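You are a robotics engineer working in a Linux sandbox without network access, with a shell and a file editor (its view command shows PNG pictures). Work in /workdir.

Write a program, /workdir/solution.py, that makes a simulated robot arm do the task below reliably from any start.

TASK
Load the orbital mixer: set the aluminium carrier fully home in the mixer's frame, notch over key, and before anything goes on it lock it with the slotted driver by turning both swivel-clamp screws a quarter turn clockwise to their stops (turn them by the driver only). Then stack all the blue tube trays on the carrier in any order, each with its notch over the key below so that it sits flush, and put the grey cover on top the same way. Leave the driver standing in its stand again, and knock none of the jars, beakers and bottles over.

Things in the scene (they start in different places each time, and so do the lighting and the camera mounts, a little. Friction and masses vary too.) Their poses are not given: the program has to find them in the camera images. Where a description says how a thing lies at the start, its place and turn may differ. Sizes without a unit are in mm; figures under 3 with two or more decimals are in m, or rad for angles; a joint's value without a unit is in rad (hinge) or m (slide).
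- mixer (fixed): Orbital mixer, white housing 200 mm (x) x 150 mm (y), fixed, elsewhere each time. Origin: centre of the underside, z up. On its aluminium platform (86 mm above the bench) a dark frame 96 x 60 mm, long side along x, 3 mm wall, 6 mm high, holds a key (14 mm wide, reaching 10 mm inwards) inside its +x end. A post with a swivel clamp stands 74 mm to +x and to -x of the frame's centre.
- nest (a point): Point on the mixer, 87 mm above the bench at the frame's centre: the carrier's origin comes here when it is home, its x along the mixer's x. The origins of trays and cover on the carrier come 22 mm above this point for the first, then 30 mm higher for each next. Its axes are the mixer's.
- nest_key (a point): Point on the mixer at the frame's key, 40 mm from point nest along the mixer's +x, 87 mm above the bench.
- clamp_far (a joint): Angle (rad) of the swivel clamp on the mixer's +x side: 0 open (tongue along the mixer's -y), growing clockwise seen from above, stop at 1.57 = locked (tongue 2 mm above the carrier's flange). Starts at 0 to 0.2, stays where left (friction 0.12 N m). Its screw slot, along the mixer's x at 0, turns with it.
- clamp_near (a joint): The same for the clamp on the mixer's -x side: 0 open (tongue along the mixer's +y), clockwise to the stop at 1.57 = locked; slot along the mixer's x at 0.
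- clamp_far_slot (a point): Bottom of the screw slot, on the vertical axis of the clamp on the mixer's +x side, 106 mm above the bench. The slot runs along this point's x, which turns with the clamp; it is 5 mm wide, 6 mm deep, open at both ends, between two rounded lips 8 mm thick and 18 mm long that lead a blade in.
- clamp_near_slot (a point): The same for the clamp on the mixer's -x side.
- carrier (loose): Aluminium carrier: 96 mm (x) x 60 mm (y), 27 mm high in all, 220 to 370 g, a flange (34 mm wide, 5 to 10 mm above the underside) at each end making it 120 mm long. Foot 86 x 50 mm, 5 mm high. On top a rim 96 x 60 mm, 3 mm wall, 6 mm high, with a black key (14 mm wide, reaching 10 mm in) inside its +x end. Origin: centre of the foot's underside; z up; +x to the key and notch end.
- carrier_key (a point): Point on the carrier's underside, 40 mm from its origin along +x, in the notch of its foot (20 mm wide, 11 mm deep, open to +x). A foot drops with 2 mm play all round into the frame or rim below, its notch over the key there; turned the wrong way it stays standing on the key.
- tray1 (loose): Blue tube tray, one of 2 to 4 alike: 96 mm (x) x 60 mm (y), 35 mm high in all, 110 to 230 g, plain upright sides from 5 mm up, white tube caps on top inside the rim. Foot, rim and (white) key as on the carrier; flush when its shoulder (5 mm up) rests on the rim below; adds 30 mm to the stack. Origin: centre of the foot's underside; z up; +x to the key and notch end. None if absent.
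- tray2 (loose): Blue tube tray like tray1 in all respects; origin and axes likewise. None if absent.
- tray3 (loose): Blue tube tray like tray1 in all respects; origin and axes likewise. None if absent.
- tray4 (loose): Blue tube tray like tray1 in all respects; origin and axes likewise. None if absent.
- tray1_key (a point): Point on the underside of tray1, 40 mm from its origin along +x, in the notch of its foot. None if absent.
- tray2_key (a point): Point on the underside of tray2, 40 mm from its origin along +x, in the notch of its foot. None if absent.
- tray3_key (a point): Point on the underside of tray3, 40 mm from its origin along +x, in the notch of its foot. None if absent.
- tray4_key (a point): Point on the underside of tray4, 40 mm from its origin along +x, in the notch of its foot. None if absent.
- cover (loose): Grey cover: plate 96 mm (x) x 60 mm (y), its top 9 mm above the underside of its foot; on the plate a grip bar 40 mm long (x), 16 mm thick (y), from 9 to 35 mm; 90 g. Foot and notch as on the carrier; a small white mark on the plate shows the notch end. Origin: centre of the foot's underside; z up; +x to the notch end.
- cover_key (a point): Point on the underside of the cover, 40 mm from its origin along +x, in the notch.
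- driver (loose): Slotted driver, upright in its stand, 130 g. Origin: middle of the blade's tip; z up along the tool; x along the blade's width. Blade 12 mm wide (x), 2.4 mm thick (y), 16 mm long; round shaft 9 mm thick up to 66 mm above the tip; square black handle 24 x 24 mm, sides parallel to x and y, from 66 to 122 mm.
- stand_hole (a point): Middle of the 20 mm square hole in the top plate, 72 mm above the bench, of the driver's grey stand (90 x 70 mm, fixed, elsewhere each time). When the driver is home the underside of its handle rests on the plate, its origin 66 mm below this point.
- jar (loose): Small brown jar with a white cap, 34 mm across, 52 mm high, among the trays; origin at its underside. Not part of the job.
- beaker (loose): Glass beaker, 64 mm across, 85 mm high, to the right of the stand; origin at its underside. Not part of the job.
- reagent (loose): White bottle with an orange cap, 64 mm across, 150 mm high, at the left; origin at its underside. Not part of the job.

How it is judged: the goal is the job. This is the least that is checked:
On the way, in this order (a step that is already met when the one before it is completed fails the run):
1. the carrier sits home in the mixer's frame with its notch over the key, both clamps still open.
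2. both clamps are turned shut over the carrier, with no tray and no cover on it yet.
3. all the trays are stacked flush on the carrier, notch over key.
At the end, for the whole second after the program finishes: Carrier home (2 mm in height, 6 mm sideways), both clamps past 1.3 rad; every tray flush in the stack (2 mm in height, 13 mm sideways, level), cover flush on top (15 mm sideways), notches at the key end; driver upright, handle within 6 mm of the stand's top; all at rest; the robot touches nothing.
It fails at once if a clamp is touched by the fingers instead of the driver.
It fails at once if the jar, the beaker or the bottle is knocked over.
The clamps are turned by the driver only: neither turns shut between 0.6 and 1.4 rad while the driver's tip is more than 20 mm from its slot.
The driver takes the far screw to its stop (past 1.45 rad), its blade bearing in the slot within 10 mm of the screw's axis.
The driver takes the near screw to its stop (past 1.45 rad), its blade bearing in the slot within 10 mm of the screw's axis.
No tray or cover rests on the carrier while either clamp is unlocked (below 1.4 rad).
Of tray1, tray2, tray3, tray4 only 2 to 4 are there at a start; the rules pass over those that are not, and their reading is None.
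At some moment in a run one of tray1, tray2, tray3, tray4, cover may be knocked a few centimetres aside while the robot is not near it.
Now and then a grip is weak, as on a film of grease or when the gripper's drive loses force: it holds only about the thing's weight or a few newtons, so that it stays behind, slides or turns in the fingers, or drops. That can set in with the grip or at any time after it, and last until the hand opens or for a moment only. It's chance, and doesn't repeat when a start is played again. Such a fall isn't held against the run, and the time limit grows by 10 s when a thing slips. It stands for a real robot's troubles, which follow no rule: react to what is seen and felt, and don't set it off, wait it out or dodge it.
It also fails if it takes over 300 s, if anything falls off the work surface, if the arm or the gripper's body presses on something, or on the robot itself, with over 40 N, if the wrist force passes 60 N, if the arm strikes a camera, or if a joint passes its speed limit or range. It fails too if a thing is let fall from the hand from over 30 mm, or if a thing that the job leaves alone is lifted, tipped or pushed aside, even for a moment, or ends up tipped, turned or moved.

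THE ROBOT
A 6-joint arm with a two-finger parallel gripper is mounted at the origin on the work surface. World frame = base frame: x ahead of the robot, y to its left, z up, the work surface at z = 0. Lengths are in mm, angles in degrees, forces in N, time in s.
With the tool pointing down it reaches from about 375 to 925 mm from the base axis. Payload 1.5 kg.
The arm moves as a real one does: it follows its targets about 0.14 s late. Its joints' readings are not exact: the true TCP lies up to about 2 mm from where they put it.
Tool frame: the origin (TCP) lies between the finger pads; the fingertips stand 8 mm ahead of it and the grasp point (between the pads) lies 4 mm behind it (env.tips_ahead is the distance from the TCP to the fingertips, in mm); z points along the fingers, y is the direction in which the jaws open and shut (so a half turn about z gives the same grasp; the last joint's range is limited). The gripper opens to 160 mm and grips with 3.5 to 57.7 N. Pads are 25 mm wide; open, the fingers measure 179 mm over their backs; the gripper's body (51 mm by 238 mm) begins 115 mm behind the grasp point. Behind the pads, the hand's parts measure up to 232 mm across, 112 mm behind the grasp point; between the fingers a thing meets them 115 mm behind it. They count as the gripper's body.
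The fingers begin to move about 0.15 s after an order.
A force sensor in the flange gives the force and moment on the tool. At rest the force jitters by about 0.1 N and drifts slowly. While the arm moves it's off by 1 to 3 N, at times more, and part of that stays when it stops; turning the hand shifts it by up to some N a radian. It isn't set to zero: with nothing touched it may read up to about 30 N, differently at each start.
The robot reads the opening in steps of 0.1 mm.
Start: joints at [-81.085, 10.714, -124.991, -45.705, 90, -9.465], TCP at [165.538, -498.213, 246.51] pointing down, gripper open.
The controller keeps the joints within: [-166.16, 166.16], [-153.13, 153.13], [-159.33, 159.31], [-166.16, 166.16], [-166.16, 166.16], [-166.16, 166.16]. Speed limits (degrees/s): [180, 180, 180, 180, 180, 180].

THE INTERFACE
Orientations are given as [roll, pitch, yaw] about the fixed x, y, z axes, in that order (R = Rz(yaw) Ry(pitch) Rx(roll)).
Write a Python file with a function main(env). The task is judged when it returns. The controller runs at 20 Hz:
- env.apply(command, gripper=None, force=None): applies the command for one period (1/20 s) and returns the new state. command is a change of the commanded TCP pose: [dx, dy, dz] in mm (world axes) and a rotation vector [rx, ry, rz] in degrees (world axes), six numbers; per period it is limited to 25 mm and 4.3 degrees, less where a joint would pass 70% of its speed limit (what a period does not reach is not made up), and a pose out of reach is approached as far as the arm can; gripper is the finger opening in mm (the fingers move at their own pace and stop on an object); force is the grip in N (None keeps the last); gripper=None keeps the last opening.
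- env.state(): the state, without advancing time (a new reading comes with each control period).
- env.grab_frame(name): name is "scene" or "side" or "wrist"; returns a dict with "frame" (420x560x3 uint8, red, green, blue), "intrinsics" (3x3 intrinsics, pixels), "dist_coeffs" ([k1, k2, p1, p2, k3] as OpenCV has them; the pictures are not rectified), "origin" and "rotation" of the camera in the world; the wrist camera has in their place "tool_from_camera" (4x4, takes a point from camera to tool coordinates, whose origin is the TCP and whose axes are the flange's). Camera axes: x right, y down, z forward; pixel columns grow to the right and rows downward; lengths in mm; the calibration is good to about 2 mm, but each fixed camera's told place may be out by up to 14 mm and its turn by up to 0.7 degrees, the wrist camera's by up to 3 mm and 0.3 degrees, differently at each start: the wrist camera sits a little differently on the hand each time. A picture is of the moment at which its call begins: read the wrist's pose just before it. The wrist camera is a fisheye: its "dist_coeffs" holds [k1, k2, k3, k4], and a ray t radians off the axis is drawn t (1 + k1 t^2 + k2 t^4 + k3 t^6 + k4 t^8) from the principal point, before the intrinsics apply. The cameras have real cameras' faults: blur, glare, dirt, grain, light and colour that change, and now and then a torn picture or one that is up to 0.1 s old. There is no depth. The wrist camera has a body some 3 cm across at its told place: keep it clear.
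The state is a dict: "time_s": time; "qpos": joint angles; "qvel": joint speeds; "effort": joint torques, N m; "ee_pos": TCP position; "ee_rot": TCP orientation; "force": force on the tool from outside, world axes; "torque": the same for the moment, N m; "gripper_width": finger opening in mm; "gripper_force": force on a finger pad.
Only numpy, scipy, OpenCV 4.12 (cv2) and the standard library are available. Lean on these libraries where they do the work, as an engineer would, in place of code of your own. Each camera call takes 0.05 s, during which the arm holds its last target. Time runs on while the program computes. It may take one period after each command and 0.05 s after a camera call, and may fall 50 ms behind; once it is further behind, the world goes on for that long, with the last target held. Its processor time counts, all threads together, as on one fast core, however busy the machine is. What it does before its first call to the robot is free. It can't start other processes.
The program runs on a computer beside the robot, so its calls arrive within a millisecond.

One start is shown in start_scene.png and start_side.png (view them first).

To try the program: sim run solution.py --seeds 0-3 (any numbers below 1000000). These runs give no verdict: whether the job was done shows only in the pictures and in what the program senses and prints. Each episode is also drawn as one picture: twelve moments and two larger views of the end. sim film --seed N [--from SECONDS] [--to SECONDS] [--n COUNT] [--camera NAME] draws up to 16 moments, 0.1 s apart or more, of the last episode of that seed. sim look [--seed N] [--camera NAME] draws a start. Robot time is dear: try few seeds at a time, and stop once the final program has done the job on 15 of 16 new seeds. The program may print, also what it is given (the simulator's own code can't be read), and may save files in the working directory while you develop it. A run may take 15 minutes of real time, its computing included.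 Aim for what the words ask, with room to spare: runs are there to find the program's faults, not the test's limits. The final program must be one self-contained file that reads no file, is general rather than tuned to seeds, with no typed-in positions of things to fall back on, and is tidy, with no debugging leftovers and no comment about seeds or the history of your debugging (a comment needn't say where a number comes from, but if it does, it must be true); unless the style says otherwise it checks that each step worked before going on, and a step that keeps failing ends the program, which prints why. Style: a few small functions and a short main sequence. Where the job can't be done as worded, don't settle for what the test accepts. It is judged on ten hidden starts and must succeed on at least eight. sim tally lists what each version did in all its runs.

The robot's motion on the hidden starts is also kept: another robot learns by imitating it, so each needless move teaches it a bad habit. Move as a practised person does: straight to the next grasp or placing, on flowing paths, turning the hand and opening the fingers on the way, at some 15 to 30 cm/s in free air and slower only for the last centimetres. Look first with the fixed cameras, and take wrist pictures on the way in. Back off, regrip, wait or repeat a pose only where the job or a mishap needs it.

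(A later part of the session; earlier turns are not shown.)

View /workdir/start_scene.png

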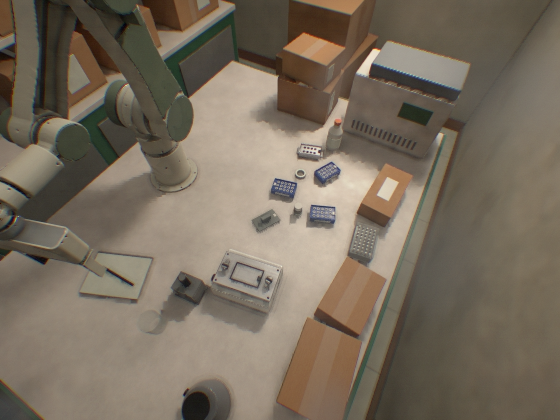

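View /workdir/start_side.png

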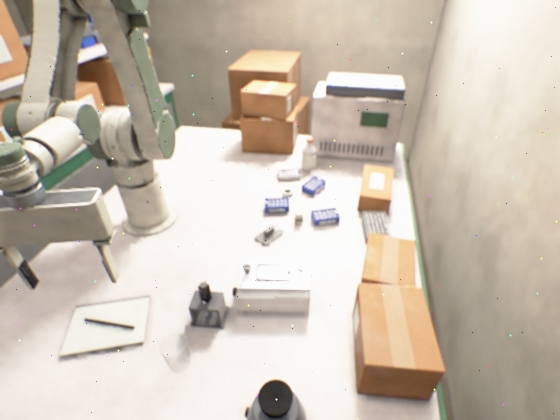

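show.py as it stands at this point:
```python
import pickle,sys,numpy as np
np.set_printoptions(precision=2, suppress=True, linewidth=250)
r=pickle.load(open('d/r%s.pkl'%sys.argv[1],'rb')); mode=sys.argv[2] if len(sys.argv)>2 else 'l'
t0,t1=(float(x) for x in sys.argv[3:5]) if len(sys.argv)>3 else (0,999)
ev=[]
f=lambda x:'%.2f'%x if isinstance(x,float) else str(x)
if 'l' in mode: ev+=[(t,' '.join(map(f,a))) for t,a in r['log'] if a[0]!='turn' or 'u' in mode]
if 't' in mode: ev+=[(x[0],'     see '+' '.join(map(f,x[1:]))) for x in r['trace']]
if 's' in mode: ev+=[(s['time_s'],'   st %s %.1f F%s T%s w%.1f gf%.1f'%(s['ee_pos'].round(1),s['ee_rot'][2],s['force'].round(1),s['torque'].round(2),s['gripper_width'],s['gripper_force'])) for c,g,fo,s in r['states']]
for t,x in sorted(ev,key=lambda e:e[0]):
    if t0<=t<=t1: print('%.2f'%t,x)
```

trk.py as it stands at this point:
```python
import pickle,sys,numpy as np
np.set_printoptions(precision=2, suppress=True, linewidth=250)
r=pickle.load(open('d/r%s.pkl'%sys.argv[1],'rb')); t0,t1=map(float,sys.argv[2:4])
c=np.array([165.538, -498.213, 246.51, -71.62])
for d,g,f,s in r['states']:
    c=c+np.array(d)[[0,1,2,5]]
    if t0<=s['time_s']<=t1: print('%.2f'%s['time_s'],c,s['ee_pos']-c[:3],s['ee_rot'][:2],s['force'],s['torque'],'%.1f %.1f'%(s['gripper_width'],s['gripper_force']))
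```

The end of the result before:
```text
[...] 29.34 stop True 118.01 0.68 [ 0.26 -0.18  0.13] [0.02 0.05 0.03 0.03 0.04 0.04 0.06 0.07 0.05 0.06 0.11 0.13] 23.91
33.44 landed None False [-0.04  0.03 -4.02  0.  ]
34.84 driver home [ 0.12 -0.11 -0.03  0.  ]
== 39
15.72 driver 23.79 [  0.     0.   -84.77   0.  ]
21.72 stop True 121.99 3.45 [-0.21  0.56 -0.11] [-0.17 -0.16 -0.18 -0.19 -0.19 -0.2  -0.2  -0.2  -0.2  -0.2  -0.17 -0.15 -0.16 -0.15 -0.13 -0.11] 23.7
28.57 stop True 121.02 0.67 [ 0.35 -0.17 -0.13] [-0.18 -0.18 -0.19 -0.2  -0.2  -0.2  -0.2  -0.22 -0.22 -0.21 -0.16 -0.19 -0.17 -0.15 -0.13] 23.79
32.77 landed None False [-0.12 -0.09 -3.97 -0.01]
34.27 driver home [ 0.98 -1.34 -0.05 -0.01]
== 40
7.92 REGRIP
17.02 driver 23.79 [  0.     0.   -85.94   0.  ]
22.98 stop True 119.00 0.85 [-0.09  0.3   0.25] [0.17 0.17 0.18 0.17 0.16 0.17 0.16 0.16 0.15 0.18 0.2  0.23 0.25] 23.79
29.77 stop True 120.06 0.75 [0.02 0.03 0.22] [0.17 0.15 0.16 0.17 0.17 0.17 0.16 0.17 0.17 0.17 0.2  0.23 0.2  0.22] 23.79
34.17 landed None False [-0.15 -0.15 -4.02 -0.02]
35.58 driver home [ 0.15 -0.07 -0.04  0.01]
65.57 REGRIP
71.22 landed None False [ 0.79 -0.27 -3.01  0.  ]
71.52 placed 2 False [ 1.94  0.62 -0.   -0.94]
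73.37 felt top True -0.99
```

```bash
cd /workdir && python3 show.py 36 lt 46.5 51 | cut -c1-170; python3 trk.py 36 48.5 51; python3 show.py 36 l 0 1; for s in 30 24; do python3 show.py $s l 7 17 | cut -c1-200; done; python3 trk.py 24 11 16.2 | awk 'NR%2'
```

```bash
cd /workdir && python3 show.py 37 lt 37 53 | cut -c1-170 | grep -v "False 0"; python3 show.py 34 lt 40 45 | cut -c1-170| grep -v "False 0"; python3 show.py 36 lt 41 46.7 | cut -c1-170| grep -v "False 0"; cat > gf.py <<'X'
import pickle,numpy as np,sys
for k in sys.argv[1:]:
    r=pickle.load(open('d/r%s.pkl'%k,'rb')); o=[]; last=0; lf=0
    for c,g,f,s in r['states']:
        if g==0 and last>0.5 and f>6 and (s['gripper_force']<0.96*f or f>lf>6) and (not o or s['time_s']>t+.3 or len(o)<3): o.append('%.2f:%.1f/%.0f'%(s['time_s'],s['gripper_force'],f))
        if g==0 and last>.5 and s['gripper_force']<0.96*f: t=s['time_s']
        last=s['gripper_force']; lf=f
    print(k,' '.join(o[:20]))
X
sed -i 's/o=\[\]; last=0/o=[]; t=0; last=0/' gf.py; python3 gf.py 30 34 24 {36..40}
```

```text
46.69 placed 2 False [ 2.35 -0.85  0.1  -0.05]
46.69      see tray False 0.8837453 0.77 [ 514.3  -252.13  109.69   -2.45] True
48.84 felt top True -0.92
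48.84 grip tray [ 746.96 -387.13    0.    -84.  ] (np.float64(181.15660655690849), array([ 0.,  0., 18.,  0.]), 60, np.float64(46.99521269623202))
49.99      see tray False 0.25198886 0.30 [ 744.65 -431.99   -5.56  -84.58] False
50.19      see tray False 0.25312993 0.32 [ 752.19 -353.51  -16.63  -82.56] False
50.39      see tray False 0.2951353 0.28 [ 808.05 -384.82   -6.03  -82.96] False
50.59      see tray False 0.24716656 0.30 [ 798.23 -424.53   13.86  -88.7 ] False
50.79      see tray False 0.26610115 0.32 [ 774.01 -335.55   23.44  -87.59] False
48.54 [ 509.76 -251.3   152.2  -181.89] [ 0.04 -0.1   1.85] [-180.    0.] [-6.89  2.67 -1.77] [ 0.02  0.04 -0.03] 52.0 0.0
48.59 [ 509.76 -251.3   151.5  -181.89] [ 0.02 -0.12  1.85] [-180.    0.] [-6.41  2.22 -1.41] [ 0.03  0.03 -0.04] 52.0 0.0
48.64 [ 509.76 -251.3   150.8  -181.89] [ 0.01 -0.1   1.84] [-180.    0.] [-6.53  1.95 -1.19] [ 0.03  0.03 -0.04] 52.0 0.0
48.69 [ 509.76 -251.3   150.1  -181.89] [ 0.01 -0.1   1.84] [-180.    0.] [-6.96  2.13 -1.14] [ 0.03  0.02 -0.04] 52.0 0.0
48.74 [ 509.76 -251.3   149.41 -181.89] [ 0.01 -0.11  1.84] [-180.    0.] [-7.15  2.53 -0.51] [ 0.05  0.09 -0.03] 52.0 0.8
48.79 [ 509.76 -251.3   149.03 -181.89] [ 0.48 -0.44  2.18] [-179.93    0.09] [-8.23  2.9   2.34] [ 0.2   0.32 -0.05] 52.0 1.5
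48.84 [ 509.76 -251.3   149.   -181.89] [ 0.93 -0.62  2.08] [-179.9     0.18] [-10.47   4.65   7.95] [ 0.65  0.82 -0.09] 52.0 4.8
48.89 [ 509.76 -251.3   151.93 -181.89] [ 1.25 -0.7  -0.88] [-179.88    0.23] [-11.13   5.3   10.15] [ 0.86  1.05 -0.13] 52.0 6.0
48.94 [ 509.77 -251.3   153.93 -181.89] [ 1.24 -0.69 -2.84] [-179.89    0.24] [-9.46  4.1   6.63] [ 0.57  0.59 -0.13] 52.0 4.3
48.99 [ 510.36 -251.64  159.28 -181.64] [ 0.22 -0.19 -8.03] [-179.94    0.15] [-5.62  1.89  0.31] [-0.04 -0.26 -0.03] 52.0 0.8
49.09 [ 512.8  -253.03  164.63 -180.64] [ -4.56   2.79 -11.1 ] [179.81  -0.29] [-7.8   1.9  -3.06] [ 0.08  0.11 -0.05] 52.0 0.0
49.14 [ 515.91 -254.81  166.63 -179.36] [-6.48  3.78 -9.46] [179.88  -0.17] [-6.81  2.03 -1.33] [ 0.05  0.04 -0.04] 52.0 0.0
49.19 [ 522.98 -258.87  167.28 -176.44] [-12.01   6.53  -6.46] [179.93  -0.13] [-8.02  2.22 -2.11] [ 0.06  0.13 -0.05] 52.0 0.0
49.29 [ 532.55 -264.35  167.28 -172.49] [-13.37   6.74   0.11] [-179.88    0.17] [-5.48  1.47 -0.8 ] [ 0.   -0.06 -0.05] 64.5 0.0
49.34 [ 539.82 -268.51  167.28 -169.49] [-16.97   8.21   1.55] [-179.81    0.18] [-9.11  2.11 -0.46] [ 0.05  0.21 -0.04] 71.9 0.0
49.39 [ 550.   -274.34  167.28 -165.29] [-21.66  11.49   1.42] [-179.9     0.13] [-7.31  2.53 -0.38] [ 0.11  0.05 -0.04] 74.5 0.0
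49.49 [ 560.17 -280.16  167.28 -161.09] [-17.54   8.64   1.  ] [-179.91    0.1 ] [-3.24  2.1  -0.84] [-0.04 -0.16 -0.02] 75.9 0.0
49.54 [ 567.68 -284.47  167.28 -157.99] [-19.53   9.38   1.03] [-179.88    0.06] [-8.29  2.   -0.89] [ 0.03  0.18 -0.04] 75.9 0.0
49.59 [ 577.86 -290.29  167.28 -153.79] [-23.14  12.05   0.47] [-179.98    0.03] [-7.18  1.97 -0.18] [ 0.08  0.03 -0.03] 76.0 0.0
49.69 [ 588.04 -296.12  167.28 -149.59] [-18.03   8.83   0.22] [-179.96    0.03] [-5.32  0.39 -0.97] [-0.08 -0.17 -0.02] 76.0 0.0
49.74 [ 595.55 -300.42  167.28 -146.49] [-19.92   9.54   0.33] [-179.94    0.  ] [-8.99  2.09 -0.29] [ 0.02  0.16 -0.03] 76.0 0.0
49.79 [ 605.73 -306.25  167.28 -142.29] [-23.41  12.13  -0.08] [179.98  -0.01] [-7.44  2.34 -1.09] [ 0.05  0.03 -0.03] 76.0 0.0
49.89 [ 615.9  -312.08  167.28 -138.09] [-18.29   8.93  -0.33] [-180.    0.] [-4.92 -1.07 -1.14] [-0.08 -0.17 -0.02] 76.0 0.0
49.94 [ 623.41 -316.38  167.28 -134.99] [-20.23   9.67  -0.26] [-180.     -0.03] [-8.14  0.83 -1.49] [ 0.03  0.18 -0.01] 76.0 0.0
49.99 [ 633.59 -322.21  167.28 -130.79] [-23.67  12.19  -0.62] [179.93  -0.02] [-7.89  1.46 -0.3 ] [ 0.06  0.02 -0.02] 76.0 0.0
50.09 [ 643.77 -328.03  167.28 -126.59] [-18.52   9.03  -0.89] [179.95  -0.  ] [-4.87 -0.33 -2.85] [-0.09 -0.18 -0.01] 76.0 0.0
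50.14 [ 651.28 -332.34  167.28 -123.49] [-20.53   9.78  -0.9 ] [179.93  -0.04] [-8.04  0.6  -2.01] [ 0.03  0.19 -0.  ] 76.0 0.0
50.19 [ 661.46 -338.16  167.28 -119.29] [-23.92  12.23  -1.2 ] [179.87  -0.01] [-7.5   1.24 -1.77] [ 0.04  0.03 -0.  ] 76.0 0.0
50.29 [ 671.63 -343.99  167.28 -115.09] [-18.73   9.13  -1.5 ] [179.9    0.01] [-4.08  0.1  -1.92] [-0.08 -0.19  0.01] 76.0 0.0
50.34 [ 679.14 -348.29  167.23 -111.99] [-20.8    9.89  -1.54] [179.87  -0.02] [-8.38 -0.19 -1.63] [0.03 0.18 0.  ] 76.0 0.0
50.39 [ 689.32 -354.12  166.44 -107.79] [-24.17  12.26  -1.  ] [179.82   0.02] [-6.01  1.04 -0.77] [0.03 0.03 0.01] 76.0 0.0
50.49 [ 699.5  -359.95  163.82 -103.59] [-18.77   9.13   1.12] [179.89   0.03] [-3.16 -0.48 -1.13] [-0.1  -0.19  0.01] 76.0 0.0
50.54 [ 707.01 -364.25  160.29 -100.49] [-20.81   9.85   4.05] [179.86   0.01] [-7.   -0.68 -1.95] [0.04 0.2  0.01] 76.0 0.0
50.59 [ 717.2  -370.08  153.16  -96.28] [-23.78  11.9   10.12] [179.92   0.02] [-6.55 -1.61 -0.7 ] [0.02 0.04 0.02] 76.0 0.0
50.69 [ 727.4  -375.93  143.06  -92.07] [-18.07   8.69  13.68] [-179.96   -0.01] [-2.1  -1.52  0.23] [-0.11 -0.24  0.02] 76.0 0.0
50.74 [ 733.59 -379.47  134.95  -89.52] [-19.63   9.12  16.4 ] [179.84   0.05] [-7.32 -0.25 -0.72] [0.07 0.24 0.01] 76.0 0.0
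50.79 [ 740.71 -383.55  122.24  -86.58] [-19.44   9.27  23.92] [179.96   0.02] [-4.39  0.01  0.4 ] [-0.01 -0.    0.03] 76.0 0.0
0.00 [('nest', array([ 512.5, -240. ,   87. ,   -6. ])), ('carrier', array([395. , 407.5,   0. , -24. ])), ('tray', array([450. , -17.5,   0. , 168. ])), ('tray', array([ 630.,  115.,    0., -174.])), ('tray', array([567.5, 297.5,   0. ,  18. ])), ('tray', array([ 747.5, -377.5,    0. ,  -84. ])), ('cover', array([602.5, -35. ,   0. ,  72. ])), ('stand', array([ 427.5, -435. ,    0. ,    9. ])), ('bottle', array([527.5, 545. ,   0. ,   0. ])), ('tape', array([450., 295.,   0.,   0.])), ('jar', array([487.5,  65. ,   0. ,   0. ]))]
7.66 at grip carrier [-0.59 -0.    0.67  0.02] [512.72 332.45   0.04   9.68] [ 0.06 -0.43 -1.16 -0.05  0.03  0.46]
11.51 above [-0.9   1.51 13.62 -0.  ] held [  8.87  -0.   -17.8    0.53] False below [ 590.29 -254.7    87.02    2.8 ] [ 1.04 -0.2  -1.84 -0.07  0.02  0.51]
12.16 landed None True [ 1.29 -0.49  2.87  0.01]
13.51 landed (-2.4, 0.0, 0, 0) True [-1.47 -0.09  1.92  0.  ]
14.71 landed (2.4, 0.0, 0, 0) True [ 1.98 -0.34  2.18  0.04]
15.11 placed 2 False [ 1.35 -0.95  0.01  0.45]
7.48 at grip carrier [-0.67  1.34  0.22  0.16] [408.37 290.58   0.06  -8.76] [-0.97  0.64 -1.83 -0.15  0.03  0.55]
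11.43 above [-1.36  1.7  13.03  0.09] held [ -0.7    0.   -17.13  -0.94] False below [ 579.08 -267.59   86.81    0.39] [-1.36  1.03 -1.47 -0.17  0.04  0.57]
12.08 landed None True [ 0.89 -0.38  2.5   0.01]
13.33 landed (-2.4, 0.0, 0, 0) True [-1.77 -0.42  2.9  -0.01]
14.48 landed (2.4, 0.0, 0, 0) True [ 3.4  -0.7   5.25  0.  ]
16.03 landed (0.0, 2.4, 0, 0) True [ 0.31  1.73  1.08 -0.04]
16.28 placed 2 True [ 1.21  1.99  0.12 -0.57]
11.03 [ 578.73 -263.61  142.37    1.44] [-8.25 18.46  1.16] [179.99   0.16] [-1.47 -3.51  0.15] [-0.26  0.15  0.09] 59.9 21.9
11.18 [ 579.86 -267.53  130.22    1.43] [-3.2   4.22  9.85] [179.99   0.07] [ 1.15 -5.33  0.99] [-0.31 -0.09  0.11] 59.9 22.0
11.28 [ 579.82 -267.55  119.77    1.38] [-1.29  1.8  13.51] [-179.95    0.03] [ 0.24 -3.72  0.74] [-0.03 -0.04  0.1 ] 59.9 22.0
11.38 [ 579.79 -267.57  113.45    1.34] [-1.1   1.52  8.71] [-179.87    0.15] [ 0.37 -3.35 -1.4 ] [-0.02  0.05  0.1 ] 59.9 22.0
11.48 [ 579.78 -267.58  112.      1.33] [-1.52  1.87  1.46] [-179.78    0.29] [-0.5  -3.12 -1.58] [0.   0.08 0.1 ] 59.9 22.0
11.58 [ 579.78 -267.58  110.73    1.33] [-0.9   1.39  0.34] [-179.85    0.19] [-0.18 -3.24 -0.81] [-0.01  0.08  0.09] 59.9 22.0
11.68 [ 579.78 -267.58  109.33    1.33] [0.25 0.45 2.19] [179.99  -0.04] [-0.09 -3.25 -0.  ] [-0.03  0.06  0.1 ] 59.9 22.0
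11.78 [ 579.78 -267.58  107.93    1.33] [0.31 0.22 2.49] [179.98  -0.05] [-0.21 -3.32 -1.1 ] [-0.    0.08  0.09] 59.9 22.0
11.88 [ 579.78 -267.58  106.53    1.33] [ 0.4  -0.01  2.45] [179.98  -0.06] [ 0.28 -3.34 -0.63] [-0.01  0.07  0.1 ] 59.9 22.0
11.98 [ 579.78 -267.58  105.13    1.33] [ 0.53 -0.16  2.46] [179.97  -0.08] [ 0.   -3.52  0.21] [-0.01  0.08  0.09] 59.9 22.0
12.08 [ 579.78 -267.58  103.73    1.33] [ 0.89 -0.38  2.9 ] [179.93  -0.15] [-0.97 -2.92  3.51] [0.21 0.31 0.11] 59.9 22.0
12.33 [ 579.78 -267.58  107.1     1.33] [ 1.38 -0.7  -1.74] [179.89  -0.22] [ 1.27 -3.34  4.98] [-0.07 -0.26  0.11] 59.9 22.0
12.43 [ 579.78 -267.58  108.33    1.33] [-0.53  0.09 -2.96] [-179.99    0.11] [-0.54 -3.68  0.84] [-0.1   0.02  0.11] 59.9 22.0
12.53 [ 579.75 -267.58  109.56    1.33] [-1.53  0.91 -3.76] [-179.86    0.26] [ 0.16 -3.11 -1.32] [0.03 0.07 0.09] 59.9 22.0
12.63 [ 579.15 -267.59  109.83    1.33] [-0.61  0.57 -2.1 ] [-179.93    0.17] [-0.24 -3.28 -0.38] [-0.03  0.05  0.1 ] 59.9 22.0
12.73 [ 578.01 -267.62  109.83    1.33] [ 0.73  0.19 -0.76] [-179.98    0.09] [ 0.03 -3.68 -0.72] [-0.01  0.05  0.1 ] 59.9 22.0
12.83 [ 577.41 -267.63  109.83    1.33] [ 0.57  0.05 -0.39] [-179.97    0.09] [ 0.54 -4.   -1.28] [-0.09 -0.09  0.1 ] 59.9 22.0
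12.93 [ 577.38 -267.63  109.7     1.33] [-0.2   0.25 -0.36] [-179.94    0.09] [ 0.27 -3.12 -0.97] [-0.    0.01  0.1 ] 59.9 22.0
13.03 [ 577.38 -267.63  108.43    1.33] [-0.27  0.1   1.02] [-179.97    0.05] [ 0.32 -3.41 -0.99] [-0.01  0.06  0.1 ] 59.9 22.0
13.13 [ 577.38 -267.63  107.03    1.33] [ 0.24 -0.23  2.61] [179.95  -0.05] [-0.2  -3.35 -0.59] [-0.01  0.05  0.1 ] 59.9 22.0
13.23 [ 577.38 -267.63  105.63    1.33] [ 0.32 -0.29  2.69] [179.95  -0.06] [ 0.41 -3.37  0.09] [0.   0.08 0.11] 59.9 22.0
13.33 [ 577.38 -267.63  104.23    1.33] [ 0.63 -0.36  2.8 ] [179.93  -0.12] [-0.87 -3.11  3.83] [0.18 0.26 0.1 ] 59.9 22.0
13.58 [ 577.38 -267.63  107.5     1.33] [ 1.29 -0.74 -1.68] [179.89  -0.21] [ 1.11 -3.89  4.59] [-0.1  -0.25  0.1 ] 59.9 22.0
13.68 [ 577.38 -267.63  108.72    1.33] [ 0.11  0.25 -2.69] [-179.94   -0.  ] [ 2.56 -4.17 -0.24] [-0.18 -0.57  0.08] 59.9 22.0
13.78 [ 577.44 -267.63  109.95    1.33] [-0.76  0.55 -2.98] [-179.89    0.11] [ 1.14 -3.78 -0.1 ] [-0.09 -0.25  0.08] 59.9 22.0
13.88 [ 578.64 -267.6   110.22    1.33] [-2.42  0.69 -2.16] [-179.89    0.18] [ 0.11 -3.88 -0.32] [-0.02  0.02  0.1 ] 59.9 22.0
13.98 [ 580.92 -267.55  110.22    1.33] [-4.51  0.42 -1.7 ] [-179.88    0.22] [-0.51 -3.64 -0.87] [0.   0.12 0.1 ] 59.9 22.0
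14.08 [ 582.12 -267.52  110.22    1.33] [-3.2  -0.64 -0.26] [-179.97    0.09] [-0.54 -3.37 -0.55] [-0.04  0.07  0.11] 59.9 22.0
14.18 [ 582.18 -267.52  110.1     1.33] [-0.83 -0.8   0.61] [179.96  -0.02] [ 0.25 -3.39 -0.41] [-0.04  0.06  0.1 ] 59.9 22.0
14.28 [ 582.18 -267.52  108.82    1.33] [-0.43 -0.33  1.38] [179.99   0.01] [-0.37 -2.96 -0.44] [0.01 0.05 0.09] 59.9 22.0
14.38 [ 582.18 -267.52  107.42    1.33] [ 0.03 -0.45  2.4 ] [179.95  -0.02] [-0.79 -3.14  3.39] [0.11 0.33 0.09] 59.9 22.0
14.48 [ 582.18 -267.52  106.02    1.33] [ 1.   -0.76  3.36] [179.88  -0.17] [-0.67 -2.45  6.06] [0.16 0.25 0.1 ] 59.9 22.0
14.73 [ 582.18 -267.52  109.85    1.33] [ 0.92 -0.69 -2.75] [179.92  -0.11] [ 1.1  -3.87  4.25] [-0.17 -0.21  0.1 ] 59.9 22.0
14.83 [ 582.18 -267.52  111.08    1.33] [-1.06  0.61 -3.93] [-179.87    0.21] [ 0.09 -2.99 -0.73] [0.02 0.1  0.1 ] 59.9 22.0
14.93 [ 582.15 -267.49  112.31    1.33] [-1.21  0.66 -3.55] [-179.87    0.22] [ 0.06 -3.1  -0.74] [0.03 0.19 0.1 ] 59.9 22.0
15.03 [ 581.53 -266.91  112.58    1.33] [-0.64 -0.05 -2.13] [-179.92    0.19] [-0.72 -3.05 -1.23] [-0.02  0.25  0.1 ] 59.9 22.0
15.13 [ 580.37 -265.79  112.58    1.33] [ 0.91 -1.27 -0.62] [-179.98    0.08] [ 0.18 -3.43 -0.68] [-0.05  0.19  0.09] 59.9 22.0
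15.23 [ 579.75 -265.21  112.58    1.33] [ 0.91 -0.73 -0.25] [-179.95    0.04] [ 0.59 -3.36 -0.83] [-0.01  0.05  0.09] 59.9 22.0
15.33 [ 579.72 -265.18  112.45    1.33] [-0.03  0.14 -0.25] [-179.94    0.06] [ 0.09 -3.2  -0.93] [0.   0.09 0.1 ] 59.9 22.0
15.43 [ 579.72 -265.18  111.18    1.33] [-0.01  0.2   1.17] [-179.96    0.02] [ 0.07 -3.05 -0.93] [-0.    0.07  0.1 ] 59.9 22.0
15.53 [ 579.72 -265.18  109.78    1.33] [ 0.56 -0.17  2.82] [179.96  -0.1 ] [ 0.17 -3.17 -0.35] [-0.02  0.06  0.1 ] 59.9 22.0
15.63 [ 579.72 -265.18  108.38    1.33] [ 0.44 -0.14  2.71] [179.97  -0.08] [ 0.21 -3.57 -0.57] [-0.02  0.09  0.1 ] 59.9 22.0
15.73 [ 579.72 -265.18  106.98    1.33] [ 0.05 -0.28  2.2 ] [179.95  -0.01] [ 0.06 -4.26 -0.56] [-0.2   0.09  0.09] 59.9 22.0
15.83 [ 579.72 -265.18  105.58    1.33] [ 0.14 -0.51  2.22] [179.91  -0.01] [ 0.22 -4.64  0.29] [-0.33  0.07  0.07] 59.9 22.0
15.93 [ 579.72 -265.18  104.18    1.33] [ 0.26 -0.59  2.3 ] [179.91  -0.03] [ 0.26 -4.66  0.64] [-0.31  0.06  0.05] 59.9 22.0
16.03 [ 579.72 -265.18  102.78    1.33] [ 0.36 -0.67  2.43] [179.9   -0.06] [-1.48 -4.25  4.6 ] [-0.1   0.38  0.04] 59.9 22.0
16.18 [ 579.72 -265.18  105.41    1.33] [ 0.89 -0.68 -0.44] [179.9   -0.15] [ 0.73 -4.8   2.89] [-0.35 -0.16  0.05] 59.9 22.0
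```

```text
38.13 at grip tray [-0.44  0.18  0.69  0.  ] [667.17  41.06   0.05  38.  ] [ 1.49  0.03 -2.37  0.05  0.05  0.41]
38.58      see tray True 0.8571271 0.71 [ -0.75   0.28 -18.07  -0.09] True
38.78      see tray True 0.853277 0.70 [ -0.75   0.17 -18.23  -0.39] True
38.98      see tray True 0.8554133 0.71 [ -0.85   0.17 -18.5   -0.42] True
39.18      see tray True 0.84866345 0.71 [ -0.92   0.16 -18.72  -0.37] True
39.38      see tray True 0.837715 0.71 [ -1.06   0.17 -19.08  -0.42] True
39.58      see tray True 0.7667524 0.67 [ -0.97   0.18 -26.94  -0.53] True
39.78      see tray True 0.76258504 0.63 [ -1.33   0.15 -30.45  -0.61] True
39.98      see tray True 0.8315377 0.64 [ -1.14   0.19 -30.51  -0.66] True
40.18      see tray True 0.82734704 0.57 [ -1.12   0.2  -30.59  -0.43] True
40.38      see tray True 0.8222039 0.67 [ -1.27   0.09 -30.76  -0.47] True
40.58      see tray True 0.8211537 0.63 [ -1.3    0.12 -30.76  -0.55] True
40.78      see tray True 0.8169793 0.67 [ -1.53   0.01 -31.07  -0.51] True
40.88 above [ 0.6   0.32 28.49  0.17] held [ -1.28   0.09 -30.47  -0.5 ] True below [ 536.59 -261.7    87.03    5.66] [ 1.58  0.16 -2.53  0.05  0.03  0.41]
42.88 landed None True [ 0.16 -0.15 -3.23  0.1 ]
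43.13 placed 2 False [ 1.25 -0.09  0.15  0.11]
45.23 felt top True -0.88
45.23 grip tray [416.76 152.95   0.     6.  ] (np.float64(4.539886853769442), array([ 0.,  0., 18.,  0.]), 60, np.float64(55.76325075680873))
48.48 at grip tray [1.04 0.59 1.28 0.04] [417.67 151.17   0.04   6.9 ] [ 1.59  0.06 -2.23  0.02  0.03  0.4 ]
48.98      see tray True 0.85634863 0.71 [ -1.17   0.15 -18.03  -0.45] True
49.18      see tray True 0.85875463 0.71 [ -1.28   0.09 -18.78  -0.46] True
49.38      see tray True 0.85145175 0.70 [ -2.12   0.15 -22.01  -0.58] True
49.58      see tray True 0.83709204 0.70 [ -2.18   0.11 -22.01  -0.57] True
49.78      see tray True 0.8573431 0.74 [ -2.     0.15 -21.4   -0.56] True
49.98      see tray True 0.8487439 0.72 [ -1.89   0.16 -21.    -0.5 ] True
50.18      see tray True 0.84688306 0.71 [ -1.67   0.11 -20.33  -0.56] True
50.38      see tray True 0.8246696 0.71 [ -1.65   0.12 -20.22  -0.59] True
50.58      see tray True 0.8259016 0.70 [ -2.07   0.08 -20.93  -0.64] True
50.78      see tray True 0.84793246 0.72 [ -2.18   0.11 -21.15  -0.62] True
50.98      see tray True 0.8433074 0.71 [ -2.17   0.11 -20.91  -0.58] True
51.18      see tray True 0.85018003 0.70 [ -2.25   0.18 -21.18  -0.58] True
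51.38      see tray True 0.7882356 0.65 [ -2.1    0.23 -20.93  -0.33] True
51.68 above [-1.9   1.92 15.08  0.04] held [ -1.79   0.11 -19.54  -0.49] False below [ 537.71 -261.76  109.23    5.79] [ 1.63  0.29 -2.42  0.04 -0.05  0.46]
52.33 landed None True [ 0.27 -0.11  1.92 -0.  ]
52.33      see tray True 0.83962286 0.67 [ -2.38   0.15 -21.4   -0.58] True
52.33      see tray True 0.825783 0.66 [ -2.17   0.17 -21.    -0.58] True
52.33      see tray True 0.83908504 0.66 [ -2.09   0.17 -20.62  -0.57] True
52.78 placed 2 False [ 0.44 -0.49  0.03 -0.07]
40.17      see tray True 0.81817126 0.71 [  0.55  -0.13 -18.74  -0.72] True
40.37      see tray True 0.84147227 0.71 [  0.74  -0.07 -18.3   -0.7 ] True
40.57      see tray True 0.83521354 0.73 [  0.65  -0.1  -18.25  -0.71] True
40.77      see tray True 0.81955993 0.69 [  0.86  -0.14 -18.08  -0.62] True
40.97      see tray True 0.78870666 0.67 [  1.3   -0.16 -17.6   -0.6 ] True
41.17      see tray True 0.79019797 0.66 [  1.51  -0.14 -17.52  -0.64] True
41.37      see tray True 0.79489386 0.68 [  1.36  -0.15 -18.27  -0.62] True
41.57      see tray True 0.76364744 0.68 [  0.99  -0.07 -21.01  -0.51] True
41.77      see tray True 0.7714024 0.70 [  0.65  -0.08 -20.77  -0.6 ] True
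41.97      see tray True 0.77669555 0.67 [  0.63  -0.12 -20.57  -0.57] True
42.17      see tray True 0.7886289 0.68 [  0.5   -0.16 -20.46  -0.64] True
42.37      see tray True 0.7887455 0.66 [  0.13  -0.22 -20.86  -0.66] True
42.57      see tray True 0.79131716 0.66 [  0.16  -0.18 -20.56  -0.76] True
42.77      see tray True 0.77029485 0.65 [ -0.08  -0.22 -20.86  -0.78] True
42.97 above [-2.31 -0.03 23.44  0.03] held [  0.23  -0.13 -20.11  -0.74] True below [ 572.38 -203.06   86.87    4.71] [ 0.56  1.39 -0.55  0.15  0.14  0.65]
42.97      see tray True 0.76982903 0.64 [  0.25  -0.18 -20.3   -0.66] True
44.62 landed None True [-0.37 -0.83  1.99  0.09]
44.87 placed 2 False [-0.47 -1.4   0.12  0.14]
41.04      see tray True 0.9048036 0.84 [ -1.28  -0.03 -19.07 179.89] True
41.24      see tray True 0.9073899 0.83 [ -1.29  -0.03 -19.14 179.91] True
41.44      see tray True 0.9139755 0.84 [ -1.22  -0.01 -18.97 179.93] True
41.64      see tray True 0.9139557 0.83 [ -1.17   0.02 -18.76 179.88] True
41.84      see tray True 0.8160955 0.77 [ -1.44  -0.03 -21.1  179.54] True
42.04      see tray True 0.8751563 0.76 [ -1.65   0.03 -21.78 179.51] True
42.24      see tray True 0.8664124 0.76 [ -2.16   0.04 -22.04 179.54] True
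42.44      see tray True 0.8376554 0.75 [ -2.44   0.1  -21.15 179.49] True
42.64      see tray True 0.83480895 0.75 [ -2.68   0.17 -21.5  179.27] True
42.84      see tray True 0.83378756 0.76 [ -2.55   0.07 -21.14 179.46] True
43.04      see tray True 0.82516414 0.78 [ -2.84  -0.02 -21.76 179.51] True
43.24      see tray True 0.8408987 0.77 [ -2.93  -0.01 -21.64 179.42] True
43.44      see tray True 0.83965933 0.74 [ -2.86  -0.01 -21.44 179.45] True
43.64      see tray True 0.8385856 0.73 [ -3.18   0.09 -21.59 179.48] True
43.84      see tray True 0.8469901 0.72 [ -3.4    0.06 -21.9  179.46] True
44.04      see tray True 0.8439915 0.74 [ -3.29   0.02 -21.34 179.59] True
44.24      see tray True 0.801491 0.74 [ -3.29   0.02 -21.22 179.56] True
44.44      see tray True 0.80869776 0.73 [ -3.26   0.   -20.88 179.67] True
44.64      see tray True 0.840373 0.75 [ -3.18   0.08 -20.64 179.48] True
44.79 above [-2.05  1.2  27.95  0.25] held [ -2.79   0.05 -19.2  179.58] True below [ 512.29 -251.24   87.06   -2.4 ] [-0.79 -1.12 -2.54  0.1  -0.08  0.65]
46.44 landed None True [ 1.27 -0.58  2.41  0.1 ]
46.69 placed 2 False [ 2.35 -0.85  0.1  -0.05]
30 
34 41.32:17.0/22 41.37:10.1/57
24 
36 18.14:57.0/57 41.79:16.5/22 41.84:8.9/57
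37 39.88:57.0/57
38 
39 
40 7.83:18.4/22 7.92:17.8/57 7.97:17.7/57 65.67:57.0/57
```

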